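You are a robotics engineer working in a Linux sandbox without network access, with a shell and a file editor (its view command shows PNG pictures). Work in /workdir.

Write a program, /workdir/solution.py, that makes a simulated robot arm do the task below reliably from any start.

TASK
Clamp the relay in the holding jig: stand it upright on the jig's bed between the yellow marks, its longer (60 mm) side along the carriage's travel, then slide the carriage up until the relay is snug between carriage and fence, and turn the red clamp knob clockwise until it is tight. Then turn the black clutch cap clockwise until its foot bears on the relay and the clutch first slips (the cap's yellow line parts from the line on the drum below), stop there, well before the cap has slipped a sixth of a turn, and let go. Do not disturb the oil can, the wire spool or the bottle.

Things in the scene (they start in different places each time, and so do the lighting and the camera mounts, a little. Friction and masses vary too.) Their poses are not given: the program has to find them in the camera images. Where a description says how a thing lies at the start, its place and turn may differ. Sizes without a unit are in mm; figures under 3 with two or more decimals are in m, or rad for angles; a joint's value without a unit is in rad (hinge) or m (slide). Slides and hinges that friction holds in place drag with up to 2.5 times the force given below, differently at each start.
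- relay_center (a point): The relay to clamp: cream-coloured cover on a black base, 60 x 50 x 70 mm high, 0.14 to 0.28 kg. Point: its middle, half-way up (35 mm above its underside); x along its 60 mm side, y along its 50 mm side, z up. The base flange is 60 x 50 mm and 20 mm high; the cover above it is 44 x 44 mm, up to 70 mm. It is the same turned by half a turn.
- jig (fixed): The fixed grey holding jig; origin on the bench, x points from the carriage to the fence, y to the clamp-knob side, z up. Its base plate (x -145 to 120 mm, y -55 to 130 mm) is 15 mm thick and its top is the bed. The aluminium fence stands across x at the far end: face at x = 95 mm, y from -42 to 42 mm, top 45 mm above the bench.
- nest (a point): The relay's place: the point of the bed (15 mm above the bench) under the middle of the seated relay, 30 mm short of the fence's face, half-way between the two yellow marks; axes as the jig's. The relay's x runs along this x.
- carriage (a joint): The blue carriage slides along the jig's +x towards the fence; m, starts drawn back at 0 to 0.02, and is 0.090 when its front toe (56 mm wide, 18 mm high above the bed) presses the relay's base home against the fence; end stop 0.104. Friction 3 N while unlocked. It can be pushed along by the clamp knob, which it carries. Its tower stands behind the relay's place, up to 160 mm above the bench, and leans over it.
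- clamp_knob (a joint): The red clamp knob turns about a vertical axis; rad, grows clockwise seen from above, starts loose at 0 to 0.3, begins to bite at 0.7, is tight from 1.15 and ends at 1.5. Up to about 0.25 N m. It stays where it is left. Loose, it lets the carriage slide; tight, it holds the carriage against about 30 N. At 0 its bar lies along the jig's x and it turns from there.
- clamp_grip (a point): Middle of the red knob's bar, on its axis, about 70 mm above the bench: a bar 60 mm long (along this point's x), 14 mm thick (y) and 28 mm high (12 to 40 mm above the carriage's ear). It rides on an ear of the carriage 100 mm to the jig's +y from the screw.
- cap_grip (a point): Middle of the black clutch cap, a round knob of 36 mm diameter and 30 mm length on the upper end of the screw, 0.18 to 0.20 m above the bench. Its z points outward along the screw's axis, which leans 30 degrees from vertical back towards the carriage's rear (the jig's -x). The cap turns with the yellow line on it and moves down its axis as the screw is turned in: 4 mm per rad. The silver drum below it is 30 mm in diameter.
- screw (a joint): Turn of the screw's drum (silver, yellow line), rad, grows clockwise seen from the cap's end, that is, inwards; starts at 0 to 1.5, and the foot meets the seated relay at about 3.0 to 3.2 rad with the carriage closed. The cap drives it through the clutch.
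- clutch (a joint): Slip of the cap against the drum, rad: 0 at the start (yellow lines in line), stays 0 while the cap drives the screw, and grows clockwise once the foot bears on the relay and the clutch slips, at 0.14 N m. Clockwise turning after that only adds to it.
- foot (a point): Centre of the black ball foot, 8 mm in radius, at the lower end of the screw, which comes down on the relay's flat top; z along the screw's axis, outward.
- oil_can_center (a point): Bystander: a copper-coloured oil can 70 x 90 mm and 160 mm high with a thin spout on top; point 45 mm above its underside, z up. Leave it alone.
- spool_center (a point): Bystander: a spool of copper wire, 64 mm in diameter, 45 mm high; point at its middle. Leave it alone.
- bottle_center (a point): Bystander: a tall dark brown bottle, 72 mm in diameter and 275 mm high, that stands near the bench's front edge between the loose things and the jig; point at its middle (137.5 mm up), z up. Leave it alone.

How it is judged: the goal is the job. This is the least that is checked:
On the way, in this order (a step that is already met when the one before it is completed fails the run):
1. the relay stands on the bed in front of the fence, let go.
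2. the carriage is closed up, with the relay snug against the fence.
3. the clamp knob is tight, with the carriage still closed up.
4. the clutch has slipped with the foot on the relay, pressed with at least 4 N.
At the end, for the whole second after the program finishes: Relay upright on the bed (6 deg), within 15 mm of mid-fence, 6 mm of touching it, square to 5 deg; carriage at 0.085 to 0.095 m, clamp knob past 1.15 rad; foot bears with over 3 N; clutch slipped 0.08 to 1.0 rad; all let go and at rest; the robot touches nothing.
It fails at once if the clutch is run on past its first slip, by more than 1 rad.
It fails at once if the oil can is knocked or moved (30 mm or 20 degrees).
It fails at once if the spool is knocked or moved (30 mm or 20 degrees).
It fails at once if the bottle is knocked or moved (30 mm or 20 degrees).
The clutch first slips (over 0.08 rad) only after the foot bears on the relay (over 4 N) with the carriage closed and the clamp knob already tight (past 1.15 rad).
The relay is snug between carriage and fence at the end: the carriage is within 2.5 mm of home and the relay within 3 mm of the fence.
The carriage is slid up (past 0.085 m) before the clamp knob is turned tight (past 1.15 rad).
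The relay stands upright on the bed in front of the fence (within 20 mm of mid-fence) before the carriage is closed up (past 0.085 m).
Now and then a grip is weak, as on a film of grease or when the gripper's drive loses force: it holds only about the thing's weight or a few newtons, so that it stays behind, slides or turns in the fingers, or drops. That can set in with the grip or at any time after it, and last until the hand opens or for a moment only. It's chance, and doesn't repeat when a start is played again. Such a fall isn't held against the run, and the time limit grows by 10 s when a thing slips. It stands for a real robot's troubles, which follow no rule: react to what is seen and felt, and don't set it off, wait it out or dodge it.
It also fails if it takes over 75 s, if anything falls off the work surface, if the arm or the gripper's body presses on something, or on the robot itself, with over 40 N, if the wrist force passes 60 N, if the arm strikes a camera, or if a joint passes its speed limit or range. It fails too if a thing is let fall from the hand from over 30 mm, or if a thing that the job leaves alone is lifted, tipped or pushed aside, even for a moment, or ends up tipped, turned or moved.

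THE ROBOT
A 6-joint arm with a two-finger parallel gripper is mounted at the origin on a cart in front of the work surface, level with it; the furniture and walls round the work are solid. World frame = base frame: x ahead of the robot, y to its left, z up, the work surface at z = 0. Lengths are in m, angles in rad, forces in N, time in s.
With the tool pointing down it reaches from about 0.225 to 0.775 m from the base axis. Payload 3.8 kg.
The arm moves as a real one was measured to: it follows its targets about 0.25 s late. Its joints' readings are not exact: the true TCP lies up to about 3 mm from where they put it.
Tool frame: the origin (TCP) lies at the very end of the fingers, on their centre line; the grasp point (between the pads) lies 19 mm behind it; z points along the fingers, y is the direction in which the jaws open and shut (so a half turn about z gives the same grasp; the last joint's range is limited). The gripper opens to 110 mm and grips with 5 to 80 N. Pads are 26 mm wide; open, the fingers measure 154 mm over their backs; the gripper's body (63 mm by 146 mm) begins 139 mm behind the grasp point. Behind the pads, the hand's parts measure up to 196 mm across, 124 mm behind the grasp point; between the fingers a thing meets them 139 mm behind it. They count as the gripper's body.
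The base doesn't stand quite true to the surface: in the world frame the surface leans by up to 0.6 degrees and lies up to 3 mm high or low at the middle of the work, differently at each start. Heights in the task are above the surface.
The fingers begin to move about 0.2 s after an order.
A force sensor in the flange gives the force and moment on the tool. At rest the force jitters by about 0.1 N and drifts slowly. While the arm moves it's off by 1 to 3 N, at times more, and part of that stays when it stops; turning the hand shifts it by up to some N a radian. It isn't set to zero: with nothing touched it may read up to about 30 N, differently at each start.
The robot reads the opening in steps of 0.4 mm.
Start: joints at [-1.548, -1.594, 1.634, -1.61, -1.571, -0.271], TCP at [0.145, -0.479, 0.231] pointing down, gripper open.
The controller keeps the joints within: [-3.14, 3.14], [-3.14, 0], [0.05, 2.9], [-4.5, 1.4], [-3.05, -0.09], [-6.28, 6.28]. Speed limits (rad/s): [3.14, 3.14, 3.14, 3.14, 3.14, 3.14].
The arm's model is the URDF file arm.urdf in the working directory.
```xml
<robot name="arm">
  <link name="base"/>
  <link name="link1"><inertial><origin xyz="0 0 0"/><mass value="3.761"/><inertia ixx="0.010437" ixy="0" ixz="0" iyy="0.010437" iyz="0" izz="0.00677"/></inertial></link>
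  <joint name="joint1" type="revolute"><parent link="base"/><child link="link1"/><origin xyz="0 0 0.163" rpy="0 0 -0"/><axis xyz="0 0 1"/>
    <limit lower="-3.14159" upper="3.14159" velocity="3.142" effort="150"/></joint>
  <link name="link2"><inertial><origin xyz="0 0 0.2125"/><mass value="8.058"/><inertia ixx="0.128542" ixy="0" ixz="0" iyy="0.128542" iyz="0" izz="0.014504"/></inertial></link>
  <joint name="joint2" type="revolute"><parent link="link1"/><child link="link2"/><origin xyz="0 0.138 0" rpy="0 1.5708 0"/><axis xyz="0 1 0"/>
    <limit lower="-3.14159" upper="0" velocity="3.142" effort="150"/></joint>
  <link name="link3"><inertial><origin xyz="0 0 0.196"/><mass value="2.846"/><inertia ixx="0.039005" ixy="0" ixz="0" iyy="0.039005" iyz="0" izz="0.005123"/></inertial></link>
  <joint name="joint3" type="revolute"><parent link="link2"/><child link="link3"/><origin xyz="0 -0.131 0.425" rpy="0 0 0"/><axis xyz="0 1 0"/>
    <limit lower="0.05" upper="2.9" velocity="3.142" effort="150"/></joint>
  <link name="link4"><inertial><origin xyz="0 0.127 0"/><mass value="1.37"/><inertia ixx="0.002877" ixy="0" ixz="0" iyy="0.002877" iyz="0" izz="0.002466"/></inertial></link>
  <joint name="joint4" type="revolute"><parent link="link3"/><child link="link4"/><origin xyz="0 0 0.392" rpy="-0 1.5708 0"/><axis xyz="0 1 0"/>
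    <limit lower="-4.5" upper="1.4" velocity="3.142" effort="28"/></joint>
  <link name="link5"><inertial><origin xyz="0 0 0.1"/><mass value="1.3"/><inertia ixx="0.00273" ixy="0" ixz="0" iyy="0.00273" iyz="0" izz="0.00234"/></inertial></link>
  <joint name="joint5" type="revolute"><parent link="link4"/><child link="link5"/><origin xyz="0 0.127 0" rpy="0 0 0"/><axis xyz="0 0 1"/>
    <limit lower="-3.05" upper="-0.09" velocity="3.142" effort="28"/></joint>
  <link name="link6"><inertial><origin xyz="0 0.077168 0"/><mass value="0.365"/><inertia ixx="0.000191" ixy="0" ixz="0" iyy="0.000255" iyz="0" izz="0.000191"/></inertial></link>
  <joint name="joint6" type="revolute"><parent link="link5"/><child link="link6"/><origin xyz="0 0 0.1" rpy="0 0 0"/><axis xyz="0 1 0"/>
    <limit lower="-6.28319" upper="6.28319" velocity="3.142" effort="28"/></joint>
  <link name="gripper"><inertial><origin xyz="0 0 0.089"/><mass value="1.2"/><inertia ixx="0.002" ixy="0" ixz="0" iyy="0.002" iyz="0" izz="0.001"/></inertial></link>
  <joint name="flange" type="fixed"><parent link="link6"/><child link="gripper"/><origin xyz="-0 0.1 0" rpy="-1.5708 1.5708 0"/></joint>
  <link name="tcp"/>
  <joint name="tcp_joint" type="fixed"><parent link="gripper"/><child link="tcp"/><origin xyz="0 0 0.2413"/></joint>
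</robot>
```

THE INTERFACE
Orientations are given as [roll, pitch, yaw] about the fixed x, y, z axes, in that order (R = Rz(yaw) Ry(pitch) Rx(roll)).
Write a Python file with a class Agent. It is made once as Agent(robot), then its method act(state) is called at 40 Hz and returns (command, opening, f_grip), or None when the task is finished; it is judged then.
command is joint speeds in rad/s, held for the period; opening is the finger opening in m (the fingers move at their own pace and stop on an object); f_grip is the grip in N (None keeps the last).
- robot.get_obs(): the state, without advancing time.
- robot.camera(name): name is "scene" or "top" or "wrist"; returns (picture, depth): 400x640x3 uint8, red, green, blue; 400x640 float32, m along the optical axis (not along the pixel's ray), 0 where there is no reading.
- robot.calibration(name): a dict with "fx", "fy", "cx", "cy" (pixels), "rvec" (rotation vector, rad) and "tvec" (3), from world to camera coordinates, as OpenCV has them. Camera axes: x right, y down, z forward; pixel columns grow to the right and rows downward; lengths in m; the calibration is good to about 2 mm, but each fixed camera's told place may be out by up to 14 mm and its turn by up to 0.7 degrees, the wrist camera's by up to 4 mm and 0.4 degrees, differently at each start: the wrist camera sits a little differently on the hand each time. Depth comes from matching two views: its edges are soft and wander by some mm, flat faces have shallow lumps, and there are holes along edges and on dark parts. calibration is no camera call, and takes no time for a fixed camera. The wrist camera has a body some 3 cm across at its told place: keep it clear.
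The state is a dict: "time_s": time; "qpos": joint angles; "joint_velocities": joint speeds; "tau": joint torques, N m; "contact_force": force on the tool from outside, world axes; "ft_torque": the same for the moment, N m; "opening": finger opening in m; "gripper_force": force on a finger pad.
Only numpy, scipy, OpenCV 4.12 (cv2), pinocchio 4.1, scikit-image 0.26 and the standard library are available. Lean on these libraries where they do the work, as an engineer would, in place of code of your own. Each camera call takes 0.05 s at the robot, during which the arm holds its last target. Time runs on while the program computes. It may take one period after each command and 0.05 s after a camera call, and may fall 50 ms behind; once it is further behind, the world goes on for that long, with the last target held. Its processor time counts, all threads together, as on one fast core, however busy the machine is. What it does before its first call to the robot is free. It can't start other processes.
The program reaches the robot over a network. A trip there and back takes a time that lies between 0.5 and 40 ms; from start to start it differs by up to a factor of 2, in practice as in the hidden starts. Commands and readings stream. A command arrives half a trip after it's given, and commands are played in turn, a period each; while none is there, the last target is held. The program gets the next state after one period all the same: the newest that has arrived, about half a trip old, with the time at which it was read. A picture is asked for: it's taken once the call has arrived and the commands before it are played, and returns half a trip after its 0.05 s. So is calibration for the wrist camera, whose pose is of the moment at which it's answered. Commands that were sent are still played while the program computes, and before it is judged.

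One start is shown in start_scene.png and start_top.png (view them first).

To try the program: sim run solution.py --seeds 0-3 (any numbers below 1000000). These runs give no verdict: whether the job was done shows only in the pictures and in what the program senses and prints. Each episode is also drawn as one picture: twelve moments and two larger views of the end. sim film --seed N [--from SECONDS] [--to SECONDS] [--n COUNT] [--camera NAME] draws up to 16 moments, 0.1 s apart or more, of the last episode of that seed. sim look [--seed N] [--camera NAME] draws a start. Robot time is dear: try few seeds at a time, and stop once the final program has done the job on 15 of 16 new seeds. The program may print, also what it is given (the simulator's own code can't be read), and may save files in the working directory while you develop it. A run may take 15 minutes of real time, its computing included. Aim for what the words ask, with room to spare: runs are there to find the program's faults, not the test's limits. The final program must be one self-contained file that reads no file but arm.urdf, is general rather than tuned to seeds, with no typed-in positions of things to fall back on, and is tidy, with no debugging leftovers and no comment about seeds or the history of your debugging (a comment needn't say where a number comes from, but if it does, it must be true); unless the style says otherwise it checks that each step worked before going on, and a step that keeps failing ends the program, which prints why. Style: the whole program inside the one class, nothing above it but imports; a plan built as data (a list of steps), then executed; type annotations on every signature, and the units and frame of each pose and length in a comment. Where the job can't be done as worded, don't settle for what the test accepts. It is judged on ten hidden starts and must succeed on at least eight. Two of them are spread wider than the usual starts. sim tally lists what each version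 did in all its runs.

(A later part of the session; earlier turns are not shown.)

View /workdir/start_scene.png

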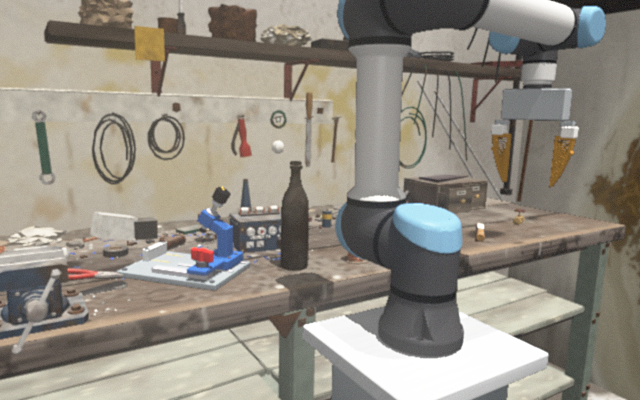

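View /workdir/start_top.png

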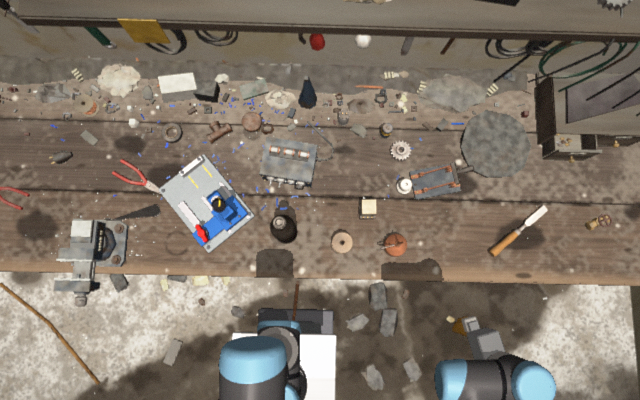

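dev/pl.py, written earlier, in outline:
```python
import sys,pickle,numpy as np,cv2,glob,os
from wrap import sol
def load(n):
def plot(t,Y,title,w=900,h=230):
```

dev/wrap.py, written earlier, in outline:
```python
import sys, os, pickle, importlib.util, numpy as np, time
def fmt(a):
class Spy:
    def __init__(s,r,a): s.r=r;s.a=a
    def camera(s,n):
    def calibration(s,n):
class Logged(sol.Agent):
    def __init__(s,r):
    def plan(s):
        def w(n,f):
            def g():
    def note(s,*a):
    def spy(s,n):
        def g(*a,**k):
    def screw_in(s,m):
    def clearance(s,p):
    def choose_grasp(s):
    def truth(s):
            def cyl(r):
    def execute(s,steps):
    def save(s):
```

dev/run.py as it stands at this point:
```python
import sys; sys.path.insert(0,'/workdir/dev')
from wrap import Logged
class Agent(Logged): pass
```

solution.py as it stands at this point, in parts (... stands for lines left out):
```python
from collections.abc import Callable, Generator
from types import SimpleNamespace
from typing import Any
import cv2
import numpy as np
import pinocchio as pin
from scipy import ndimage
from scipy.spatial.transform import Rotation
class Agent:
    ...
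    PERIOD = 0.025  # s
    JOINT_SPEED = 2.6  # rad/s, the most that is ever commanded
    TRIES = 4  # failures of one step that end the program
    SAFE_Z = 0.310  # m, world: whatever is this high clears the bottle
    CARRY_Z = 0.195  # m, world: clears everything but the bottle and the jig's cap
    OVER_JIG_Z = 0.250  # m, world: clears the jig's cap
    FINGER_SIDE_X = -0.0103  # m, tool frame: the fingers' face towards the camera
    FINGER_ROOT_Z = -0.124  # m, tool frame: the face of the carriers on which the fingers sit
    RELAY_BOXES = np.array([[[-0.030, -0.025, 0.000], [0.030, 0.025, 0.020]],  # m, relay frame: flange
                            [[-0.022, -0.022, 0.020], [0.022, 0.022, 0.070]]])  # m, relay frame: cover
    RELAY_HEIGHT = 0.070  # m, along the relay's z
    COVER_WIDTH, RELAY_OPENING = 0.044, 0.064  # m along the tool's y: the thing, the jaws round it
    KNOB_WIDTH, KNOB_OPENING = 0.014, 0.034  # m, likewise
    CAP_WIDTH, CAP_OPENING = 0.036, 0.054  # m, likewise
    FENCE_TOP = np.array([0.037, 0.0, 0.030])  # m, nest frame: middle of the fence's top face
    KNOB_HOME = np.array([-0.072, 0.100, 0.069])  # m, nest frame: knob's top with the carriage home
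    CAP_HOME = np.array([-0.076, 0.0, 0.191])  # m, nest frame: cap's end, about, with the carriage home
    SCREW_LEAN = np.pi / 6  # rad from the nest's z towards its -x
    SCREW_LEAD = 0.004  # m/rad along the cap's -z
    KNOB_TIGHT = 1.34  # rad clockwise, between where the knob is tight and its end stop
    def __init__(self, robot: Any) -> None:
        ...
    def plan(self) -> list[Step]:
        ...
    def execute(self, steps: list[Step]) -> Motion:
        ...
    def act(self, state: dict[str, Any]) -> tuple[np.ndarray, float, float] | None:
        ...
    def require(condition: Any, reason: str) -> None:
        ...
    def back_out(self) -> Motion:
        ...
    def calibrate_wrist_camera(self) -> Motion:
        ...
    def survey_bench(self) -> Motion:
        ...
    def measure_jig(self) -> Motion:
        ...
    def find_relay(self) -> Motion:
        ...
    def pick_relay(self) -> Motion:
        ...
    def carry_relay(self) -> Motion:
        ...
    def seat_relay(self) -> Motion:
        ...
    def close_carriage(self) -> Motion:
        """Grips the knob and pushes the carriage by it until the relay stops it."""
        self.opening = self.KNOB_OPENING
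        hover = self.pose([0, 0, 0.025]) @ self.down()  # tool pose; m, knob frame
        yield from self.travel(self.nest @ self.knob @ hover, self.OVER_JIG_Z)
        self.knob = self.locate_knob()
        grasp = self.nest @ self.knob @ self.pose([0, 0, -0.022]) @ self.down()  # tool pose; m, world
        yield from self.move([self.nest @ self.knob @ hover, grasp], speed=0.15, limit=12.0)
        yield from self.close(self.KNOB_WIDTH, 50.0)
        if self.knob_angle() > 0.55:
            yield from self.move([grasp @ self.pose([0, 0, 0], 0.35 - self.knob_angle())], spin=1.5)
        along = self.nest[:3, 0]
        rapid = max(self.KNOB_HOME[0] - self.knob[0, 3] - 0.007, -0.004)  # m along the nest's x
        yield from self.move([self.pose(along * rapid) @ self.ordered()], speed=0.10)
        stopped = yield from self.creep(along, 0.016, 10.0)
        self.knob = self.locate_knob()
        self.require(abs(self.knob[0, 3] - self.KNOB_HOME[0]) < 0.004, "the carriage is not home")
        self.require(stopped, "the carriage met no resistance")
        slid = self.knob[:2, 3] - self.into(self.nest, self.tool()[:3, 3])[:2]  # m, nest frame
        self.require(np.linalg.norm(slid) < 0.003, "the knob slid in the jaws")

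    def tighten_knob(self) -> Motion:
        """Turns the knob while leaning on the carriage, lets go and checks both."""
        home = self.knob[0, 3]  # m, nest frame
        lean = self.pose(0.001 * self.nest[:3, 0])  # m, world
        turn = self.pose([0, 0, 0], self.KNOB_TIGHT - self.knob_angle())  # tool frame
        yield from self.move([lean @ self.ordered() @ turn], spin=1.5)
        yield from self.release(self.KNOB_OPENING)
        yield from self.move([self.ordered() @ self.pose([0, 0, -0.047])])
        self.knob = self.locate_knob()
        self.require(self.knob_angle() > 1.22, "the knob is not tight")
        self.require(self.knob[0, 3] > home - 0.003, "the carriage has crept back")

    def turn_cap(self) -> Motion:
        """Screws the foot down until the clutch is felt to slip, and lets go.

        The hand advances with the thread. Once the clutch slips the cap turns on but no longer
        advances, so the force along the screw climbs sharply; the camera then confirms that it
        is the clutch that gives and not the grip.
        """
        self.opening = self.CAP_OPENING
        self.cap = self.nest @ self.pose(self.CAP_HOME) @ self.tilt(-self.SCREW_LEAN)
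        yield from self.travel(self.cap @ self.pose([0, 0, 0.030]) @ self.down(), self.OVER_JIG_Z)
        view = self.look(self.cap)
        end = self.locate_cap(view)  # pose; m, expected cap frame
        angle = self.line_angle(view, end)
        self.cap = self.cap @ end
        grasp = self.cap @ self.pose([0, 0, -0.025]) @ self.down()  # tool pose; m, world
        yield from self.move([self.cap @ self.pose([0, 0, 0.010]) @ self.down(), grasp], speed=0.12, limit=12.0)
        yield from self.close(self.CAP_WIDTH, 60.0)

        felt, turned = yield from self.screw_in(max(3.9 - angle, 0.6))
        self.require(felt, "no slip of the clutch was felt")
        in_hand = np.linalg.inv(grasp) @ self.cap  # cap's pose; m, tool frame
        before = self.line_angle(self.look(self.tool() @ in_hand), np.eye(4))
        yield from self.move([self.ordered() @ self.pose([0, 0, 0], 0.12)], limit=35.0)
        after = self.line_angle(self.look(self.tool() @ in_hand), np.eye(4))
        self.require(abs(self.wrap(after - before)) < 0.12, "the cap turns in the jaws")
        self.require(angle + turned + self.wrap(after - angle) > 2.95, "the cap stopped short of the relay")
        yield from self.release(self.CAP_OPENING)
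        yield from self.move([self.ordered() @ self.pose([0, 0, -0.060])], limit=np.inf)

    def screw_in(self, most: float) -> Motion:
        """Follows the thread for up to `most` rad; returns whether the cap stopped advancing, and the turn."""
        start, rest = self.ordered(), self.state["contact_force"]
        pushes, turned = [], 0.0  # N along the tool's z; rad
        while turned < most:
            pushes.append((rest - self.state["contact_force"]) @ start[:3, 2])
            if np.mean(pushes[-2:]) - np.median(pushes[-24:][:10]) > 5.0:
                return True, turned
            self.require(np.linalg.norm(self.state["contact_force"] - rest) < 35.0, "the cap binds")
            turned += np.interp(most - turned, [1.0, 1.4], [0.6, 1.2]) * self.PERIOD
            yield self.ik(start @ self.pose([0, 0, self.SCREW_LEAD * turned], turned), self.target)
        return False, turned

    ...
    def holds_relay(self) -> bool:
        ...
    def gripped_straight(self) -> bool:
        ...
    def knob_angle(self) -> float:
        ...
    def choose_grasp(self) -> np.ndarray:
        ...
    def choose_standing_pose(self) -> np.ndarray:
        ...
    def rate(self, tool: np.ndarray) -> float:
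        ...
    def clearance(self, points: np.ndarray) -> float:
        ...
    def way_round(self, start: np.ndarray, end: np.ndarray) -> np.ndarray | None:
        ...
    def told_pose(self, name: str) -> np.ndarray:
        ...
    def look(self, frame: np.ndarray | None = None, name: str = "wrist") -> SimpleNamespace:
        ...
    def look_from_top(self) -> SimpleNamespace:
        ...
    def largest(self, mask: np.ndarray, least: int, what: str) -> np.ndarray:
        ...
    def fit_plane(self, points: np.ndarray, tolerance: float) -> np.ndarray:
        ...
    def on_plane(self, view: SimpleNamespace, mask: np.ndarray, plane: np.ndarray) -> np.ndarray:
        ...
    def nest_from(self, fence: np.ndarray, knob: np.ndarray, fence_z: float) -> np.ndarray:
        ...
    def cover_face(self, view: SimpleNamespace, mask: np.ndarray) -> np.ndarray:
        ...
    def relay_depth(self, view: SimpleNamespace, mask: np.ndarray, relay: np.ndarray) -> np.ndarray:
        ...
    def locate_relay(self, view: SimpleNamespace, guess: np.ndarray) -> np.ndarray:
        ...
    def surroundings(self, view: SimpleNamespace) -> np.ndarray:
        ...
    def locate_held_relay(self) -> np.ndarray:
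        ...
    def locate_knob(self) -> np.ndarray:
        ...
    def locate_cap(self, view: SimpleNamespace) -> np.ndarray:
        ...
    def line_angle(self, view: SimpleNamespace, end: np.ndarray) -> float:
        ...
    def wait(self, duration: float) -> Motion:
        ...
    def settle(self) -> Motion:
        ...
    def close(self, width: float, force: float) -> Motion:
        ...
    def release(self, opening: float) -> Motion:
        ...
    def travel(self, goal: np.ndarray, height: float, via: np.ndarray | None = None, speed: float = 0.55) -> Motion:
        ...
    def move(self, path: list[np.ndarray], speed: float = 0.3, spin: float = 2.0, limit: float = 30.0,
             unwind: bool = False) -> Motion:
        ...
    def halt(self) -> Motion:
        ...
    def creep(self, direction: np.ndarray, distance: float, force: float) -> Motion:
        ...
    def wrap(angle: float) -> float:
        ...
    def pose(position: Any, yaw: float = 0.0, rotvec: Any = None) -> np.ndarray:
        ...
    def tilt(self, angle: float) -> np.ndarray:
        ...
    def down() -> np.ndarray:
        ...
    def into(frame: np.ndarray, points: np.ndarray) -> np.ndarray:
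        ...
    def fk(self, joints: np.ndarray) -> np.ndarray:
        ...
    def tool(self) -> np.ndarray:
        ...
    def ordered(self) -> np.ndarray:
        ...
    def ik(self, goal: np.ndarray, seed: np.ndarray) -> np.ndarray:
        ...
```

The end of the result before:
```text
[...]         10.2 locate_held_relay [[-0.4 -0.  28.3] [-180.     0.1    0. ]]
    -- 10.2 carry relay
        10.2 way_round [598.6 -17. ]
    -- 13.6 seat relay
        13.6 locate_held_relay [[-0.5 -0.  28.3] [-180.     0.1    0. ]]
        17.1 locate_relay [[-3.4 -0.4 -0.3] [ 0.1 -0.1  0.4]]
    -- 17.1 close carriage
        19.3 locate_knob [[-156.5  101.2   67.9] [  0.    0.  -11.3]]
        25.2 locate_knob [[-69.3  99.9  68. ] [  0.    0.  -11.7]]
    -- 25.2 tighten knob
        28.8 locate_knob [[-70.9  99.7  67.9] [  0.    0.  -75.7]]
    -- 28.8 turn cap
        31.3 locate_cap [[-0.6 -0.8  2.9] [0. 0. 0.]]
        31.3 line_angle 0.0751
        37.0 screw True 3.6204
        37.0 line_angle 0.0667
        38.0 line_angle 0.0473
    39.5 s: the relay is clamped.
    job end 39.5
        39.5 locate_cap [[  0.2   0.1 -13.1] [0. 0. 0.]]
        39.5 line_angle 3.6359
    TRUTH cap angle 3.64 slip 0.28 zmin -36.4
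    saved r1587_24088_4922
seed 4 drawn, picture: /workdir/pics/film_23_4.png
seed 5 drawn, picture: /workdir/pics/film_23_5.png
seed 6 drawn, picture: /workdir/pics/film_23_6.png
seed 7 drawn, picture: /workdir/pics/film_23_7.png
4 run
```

```bash
cd /workdir; cat > dev/p4.py <<'E'
from pl import *
I=[];J=[]
for n in sys.argv[1:]:
    D=load(n);t=D['t'];N=D['nest'];k=np.where(D['tag']=='tighten knob')[0];m=np.arange(k[0]-60,k[-1]-20)
    F=(D['F'][m]-D['F'][m][-1])@N[:3,:3]
    c=np.where(D['tag']=='turn cap')[0][-190:-50]
    I+=[plot(t[m],F,'F nest',620,250),plot(t[m[25:-8]],A.into(N,D['T'][m[25:-8],:3,3])[:,0]*1000,'x',620,250),plot(t[c],np.c_[D['Ft'][c,2]-D['Ft'][c[0],2],(D['Mt'][c,2]-D['Mt'][c[0],2])*100],'Fz Mz',620,250)]
    J.append(np.vstack([cv2.resize(D['shots'][-2][2][170:270,270:370,::-1],(450,450),interpolation=cv2.INTER_CUBIC),cv2.resize(D['shots'][-1][2][170:330,220:380,::-1],(450,450),interpolation=cv2.INTER_CUBIC)]))
grid(I,3);grid(J,4,'b')
E
python dev/p4.py r1583 r1584 r1585 r1587
```

View /workdir/pics/a.png

View /workdir/pics/b.png

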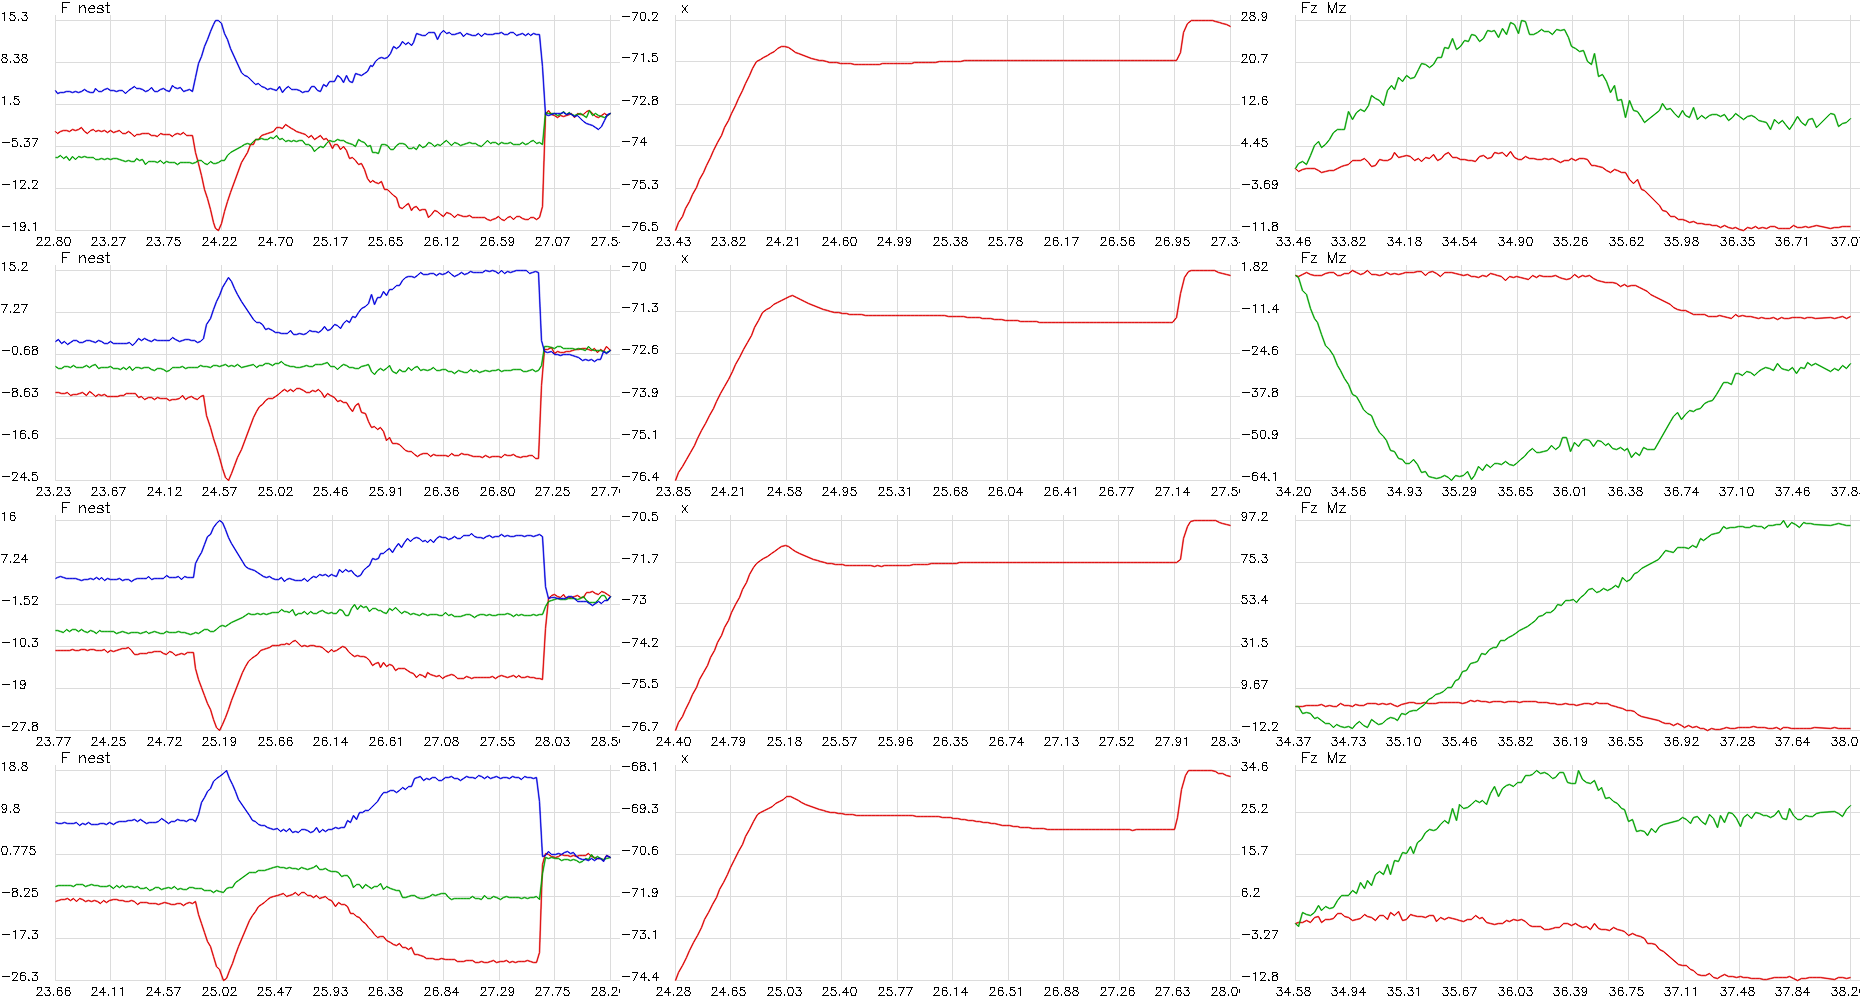

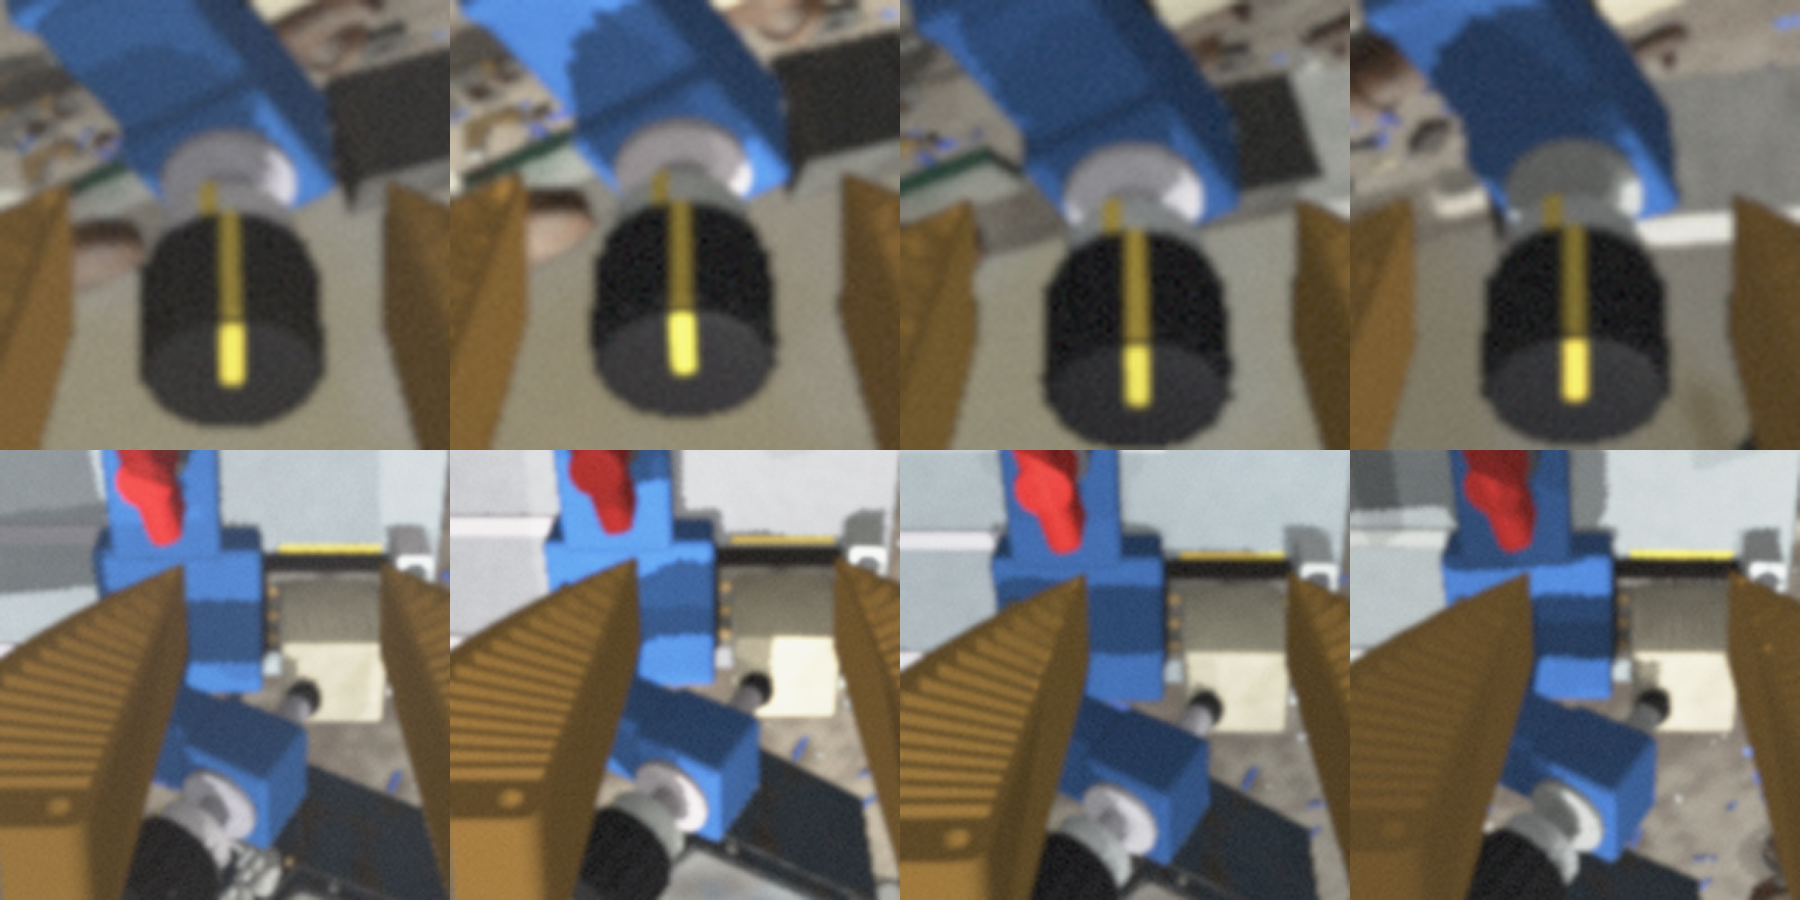

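```bash
cd /workdir; python - <<'E'
s=open('solution.py').read()
def R(a,b):
    global s
    assert s.count(a)==1,a
    s=s.replace(a,b)
R('''self.require(abs(self.knob[0, 3] - self.KNOB_HOME[0]) < 0.004, "the carriage is not home")''','''self.require(-0.003 < self.knob[0, 3] - self.KNOB_HOME[0] < 0.007, "the carriage is not home")''')
R("np.linalg.norm(slid) < 0.003","np.linalg.norm(slid) < 0.004")
R("home - 0.003,","home - 0.0035,")
R("max(3.9 - angle, 0.6)","max(4.0 - angle, 0.6)")
R("self.pose([0, 0, 0], 0.12)]","self.pose([0, 0, 0], 0.16)]")
R('''        while turned < most:
''','''        idle = 0.0  # s spent at the end of the turn, while the lagging arm catches up
        while idle < 0.3:
''')
R('''            turned += np.interp(most - turned, [1.0, 1.4], [0.6, 1.2]) * self.PERIOD
''','''            turned = min(turned + np.interp(most - turned, [1.1, 1.5], [0.6, 1.2]) * self.PERIOD, most)
            idle += self.PERIOD * (turned == most)
''')
open('solution.py','w').write(s)
E
cat > dev/inj.py <<'E'
import sys; sys.path.insert(0,'/workdir/dev')
from wrap import *
class Inj(Logged):
    extra=False; faults=[]
    def act(s,st):
        o=super().act(st)
        if o is None: return o
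        s.t0=getattr(s,'t0',{}); s.t0.setdefault(s.tag,st['time_s'])
        for tag,a,b,op in s.faults:
            if tag in s.t0 and a<st['time_s']-s.t0[tag]<b and o[1]==0: return o[0],op,o[2]
        return o
E
mk(){ printf "import sys; sys.path.insert(0,'/workdir/dev')\nfrom inj import *\nclass Agent(Inj): faults=$2\n" > dev/$1.py; }
mk f1 "[('carry relay',1.0,1.5,.052)]"; mk f2 "[('carry relay',1.75,2.2,.052)]"; mk f3 "[('close carriage',4.0,5.5,.018),('turn cap',6.0,7.0,.04)]"
sim run dev/f1.py --seeds 8; sim run dev/f2.py --seeds 9;  sim run dev/f3.py --seeds 10
```

```text
seed 8: ran (20.13 s, 0.16 s of it while the program computed)
  peaks (forces smoothed over 0.04 s; joint_speed as a share of its limit): {'wrist_N': 3.44, 'joint_speed': 0.55}
  printed:
    -- 0.0 calibrate
    -- 0.0 survey
    -- 0.1 measure jig
    -- 3.6 find relay
        5.5 locate_relay [[ 502.5 -179.9   -2.8] [   0.1   -0.7 -151.7]]
    -- 5.5 pick relay
        5.5 rooms 54 43 54 43
        5.5 grasp [[ 0.  0. 28.] [180.   0.  -0.]]
        7.5 locate_relay [[ 503.7 -179.4   -2.7] [-0.1  0.3 28.3]]
        10.2 locate_held_relay [[-0.1  0.  28.2] [180.    0.1  -0. ]]
    -- 10.2 carry relay
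        10.2 way_round [640.4 113. ]
    12.0 s: 'carry relay' failed: the relay has dropped.
    -- 12.5 find relay
        18.3 locate_relay [[491.8 -38.9  26.2] [  94.6    1.7 -156.8]]
    -- 18.3 pick relay
        18.3 rooms -10 -12 -12 -10
    18.3 s: 'pick relay' failed: there is no room to grip the relay.
    -- 18.3 find relay
        18.4 locate_relay [[492.2 -39.1  26. ] [  94.4    1.3 -156.7]]
    -- 18.4 pick relay
        18.4 rooms -10 -12 -12 -10
    18.4 s: 'pick relay' failed: there is no room to grip the relay.
    -- 18.4 find relay
        18.6 locate_relay [[490.9 -39.3  25.8] [  94.1    1.8 -157.7]]
    -- 18.6 pick relay
        18.6 rooms -9 -12 -12 -9
    18.6 s: 'pick relay' failed: there is no room to grip the relay.
    -- 18.6 find relay
        18.6 locate_relay [[492.6 -38.8  26.2] [  94.7    1.4 -155.8]]
    -- 18.6 pick relay
        18.6 rooms -10 -12 -12 -10
    18.6 s: 'pick relay' failed: there is no room to grip the relay.
    Giving up: 'pick relay' failed 4 times, the last time because there is no room to grip the relay.
    saved r1700_24166_324
seed 8 drawn, picture: /workdir/pics/film_24_8.png
1 run
seed 9: ran (60.15 s)
  peaks (forces smoothed over 0.04 s; joint_speed as a share of its limit): {'wrist_N': 23.52, 'joint_speed': 0.65}
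  printed:
    -- 0.0 calibrate
    -- 0.0 survey
    -- 0.1 measure jig
    -- 3.6 find relay
        5.8 locate_relay [[ 478.5 -337.4   -1. ] [ -0.2   0.  -42.7]]
    -- 5.8 pick relay
        5.8 rooms 85 74 85 74
        5.8 grasp [[ 0.  0. 28.] [180.   0. 180.]]
        7.5 locate_relay [[ 478.1 -337.6   -1.9] [ -0.4  -0.  -39.2]]
        10.4 locate_held_relay [[ 0.2 -0.  45.9] [180.   0. 180.]]
    10.4 s: 'pick relay' failed: the relay slides in the jaws.
    -- 11.8 find relay
        13.4 locate_relay [[ 478.6 -337.4   -1. ] [  0.4  -0.2 139.2]]
    -- 13.4 pick relay
        13.4 rooms 85 73 85 73
        13.4 grasp [[ 0.  0. 28.] [180.   0.  -0.]]
        15.1 locate_relay [[ 478.3 -337.1   -1.9] [ -0.2   0.  -39.2]]
        17.9 locate_held_relay [[ 0.3  0.  28.4] [-180.     0.1    0. ]]
    -- 17.9 carry relay
        17.9 way_round [729.8  -1.8]
    20.4 s: 'carry relay' failed: the relay has dropped.
    -- 20.9 find relay
        27.1 locate_relay [[705.2 -37.6  88. ] [-0.2 -0.2 19.1]]
    -- 27.1 pick relay
        27.1 rooms 1 4 1 4
        27.1 grasp [[ 0.  0. 28.] [180.   0. 180.]]
        28.7 locate_relay [[704.1 -37.7  87.6] [-0.   0.4 20.8]]
        31.5 locate_held_relay [[ 0.  -0.  28.4] [180.    0.1 180. ]]
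    -- 31.5 carry relay
        31.5 way_round [698.1 107.5]
    -- 34.1 seat relay
        34.1 locate_held_relay [[ 0.1  0.  28.4] [180.    0.1 180. ]]
        37.8 locate_relay [[-2.8  0.1 -2. ] [ 0.  -0.1  0.1]]
    -- 37.8 close carriage
        40.0 locate_knob [[-146.8  101.5   67.7] [  0.    0.  -17.3]]
        45.5 locate_knob [[-71.1 100.1  67.1] [  0.    0.  -17.7]]
    -- 45.5 tighten knob
        48.9 locate_knob [[-73.2  99.2  66.9] [  0.    0.  -74.5]]
    -- 48.9 turn cap
        51.6 locate_cap [[-1.4 -0.2 -2.8] [0. 0. 0.]]
        51.6 line_angle 1.4625
        56.2 screw True 2.2517
        56.2 line_angle 1.4393
        57.3 line_angle 1.4176
    58.8 s: the relay is clamped.
    saved r1719_24252_9208
seed 9 drawn, picture: /workdir/pics/film_25_9.png
1 run
seed 10: ran (57.73 s)
  peaks (forces smoothed over 0.04 s; joint_speed as a share of its limit): {'wrist_N': 28.81, 'joint_speed': 0.67}
  printed:
    -- 0.0 calibrate
    -- 0.0 survey
    -- 0.1 measure jig
    -- 3.4 find relay
        5.0 locate_relay [[ 418.2 -138.7    0.1] [ -0.1   0.2 -92.5]]
    -- 5.0 pick relay
        5.0 rooms 54 9 4 9
        5.0 grasp [[ 0.  0. 28.] [180.   0. 180.]]
        7.4 locate_relay [[ 418.5 -139.6   -0.6] [ -0.1   0.6 -93.2]]
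        10.3 locate_held_relay [[-0.9  0.  28.4] [-180.     0.2 -180. ]]
    -- 10.3 carry relay
        10.3 way_round [ 562.  -133.3]
    -- 14.6 seat relay
        14.6 locate_held_relay [[-1.1  0.  28.4] [-180.     0.4 -180. ]]
        18.2 locate_relay [[-3.5  0.3 -1.3] [-0.   0.2  0.5]]
    -- 18.2 close carriage
        20.4 locate_knob [[-144.5  100.2   66.9] [ 0.   0.  -5.7]]
    25.9 s: 'close carriage' failed: the clamp knob is not in view.
    -- 27.4 close carriage
        29.3 locate_knob [[-144.7  100.    66.9] [ 0.   0.  -2.4]]
        34.7 locate_knob [[-70.3  99.1  66.8] [ 0.   0.  -2.6]]
    -- 34.7 tighten knob
        38.5 locate_knob [[-72.1  98.   66.7] [  0.    0.  -75.9]]
    -- 38.5 turn cap
        41.1 locate_cap [[-1.  -1.1 -3. ] [0. 0. 0.]]
        41.1 line_angle 1.4550
        46.5 screw False 2.5450
    46.5 s: 'turn cap' failed: no slip of the clutch was felt.
    -- 48.0 turn cap
        51.1 locate_cap [[ -1.2  -1.  -10.3] [0. 0. 0.]]
        51.1 line_angle 3.3563
        53.8 screw True 0.3900
        53.8 line_angle 3.3002
        54.9 line_angle 3.3197
    56.4 s: the relay is clamped.
    saved r1743_24326_5858
seed 10 drawn, picture: /workdir/pics/film_26_10.png
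1 run
```

View /workdir/pics/film_24_8.png

```bash
cd /workdir; sim film --seed 9 --from 17.5 --to 22 --n 16 --camera scene; cat > dev/p5.py <<'E'
from pl import *
D=load('r1719');m=(D['t']>8.8)&(D['t']<11.5);print(D['gf'][m][::4],D['op'][m][::4]*1000)
E
python dev/p5.py
```

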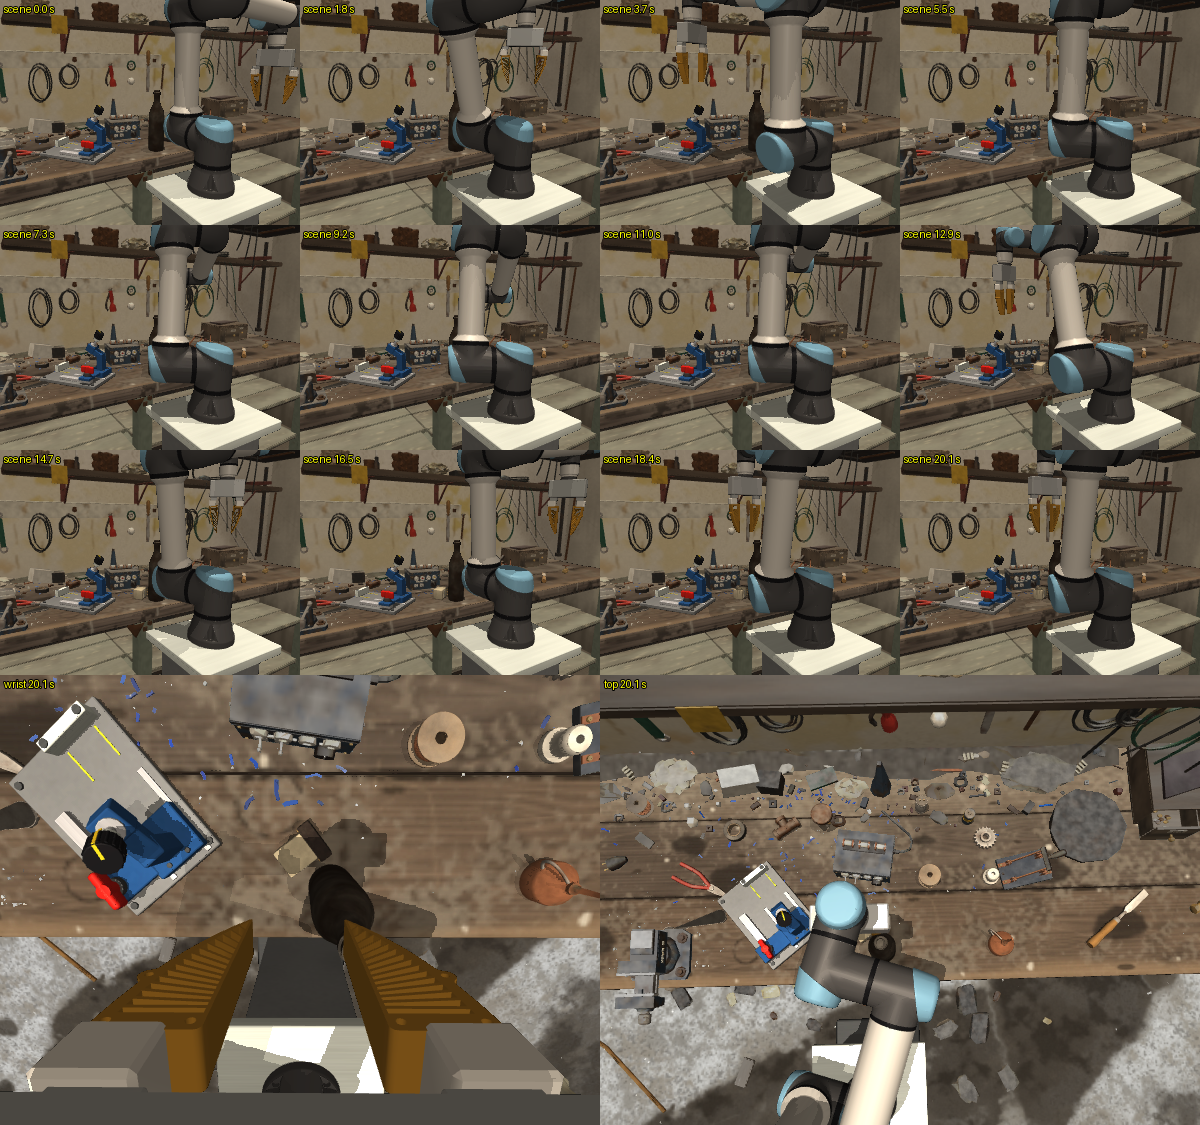

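```text
picture: /workdir/pics/part_0_9.png
[ 0.   0.   0.   0.   0.   0.  50.  50.   9.   8.5  8.5  8.5  8.5  8.5  8.5  8.5  8.5  8.5  0.   0.   0.   0.   0.   0.   0.   0. ] [63.9 63.9 63.9 63.9 63.9 46.8 42.9 42.9 44.5 44.5 44.5 44.5 44.5 44.5 44.5 44.5 44.5 44.5 47.2 62.3 64.3 64.3 64.3 64.3 64.3 64.3]
```

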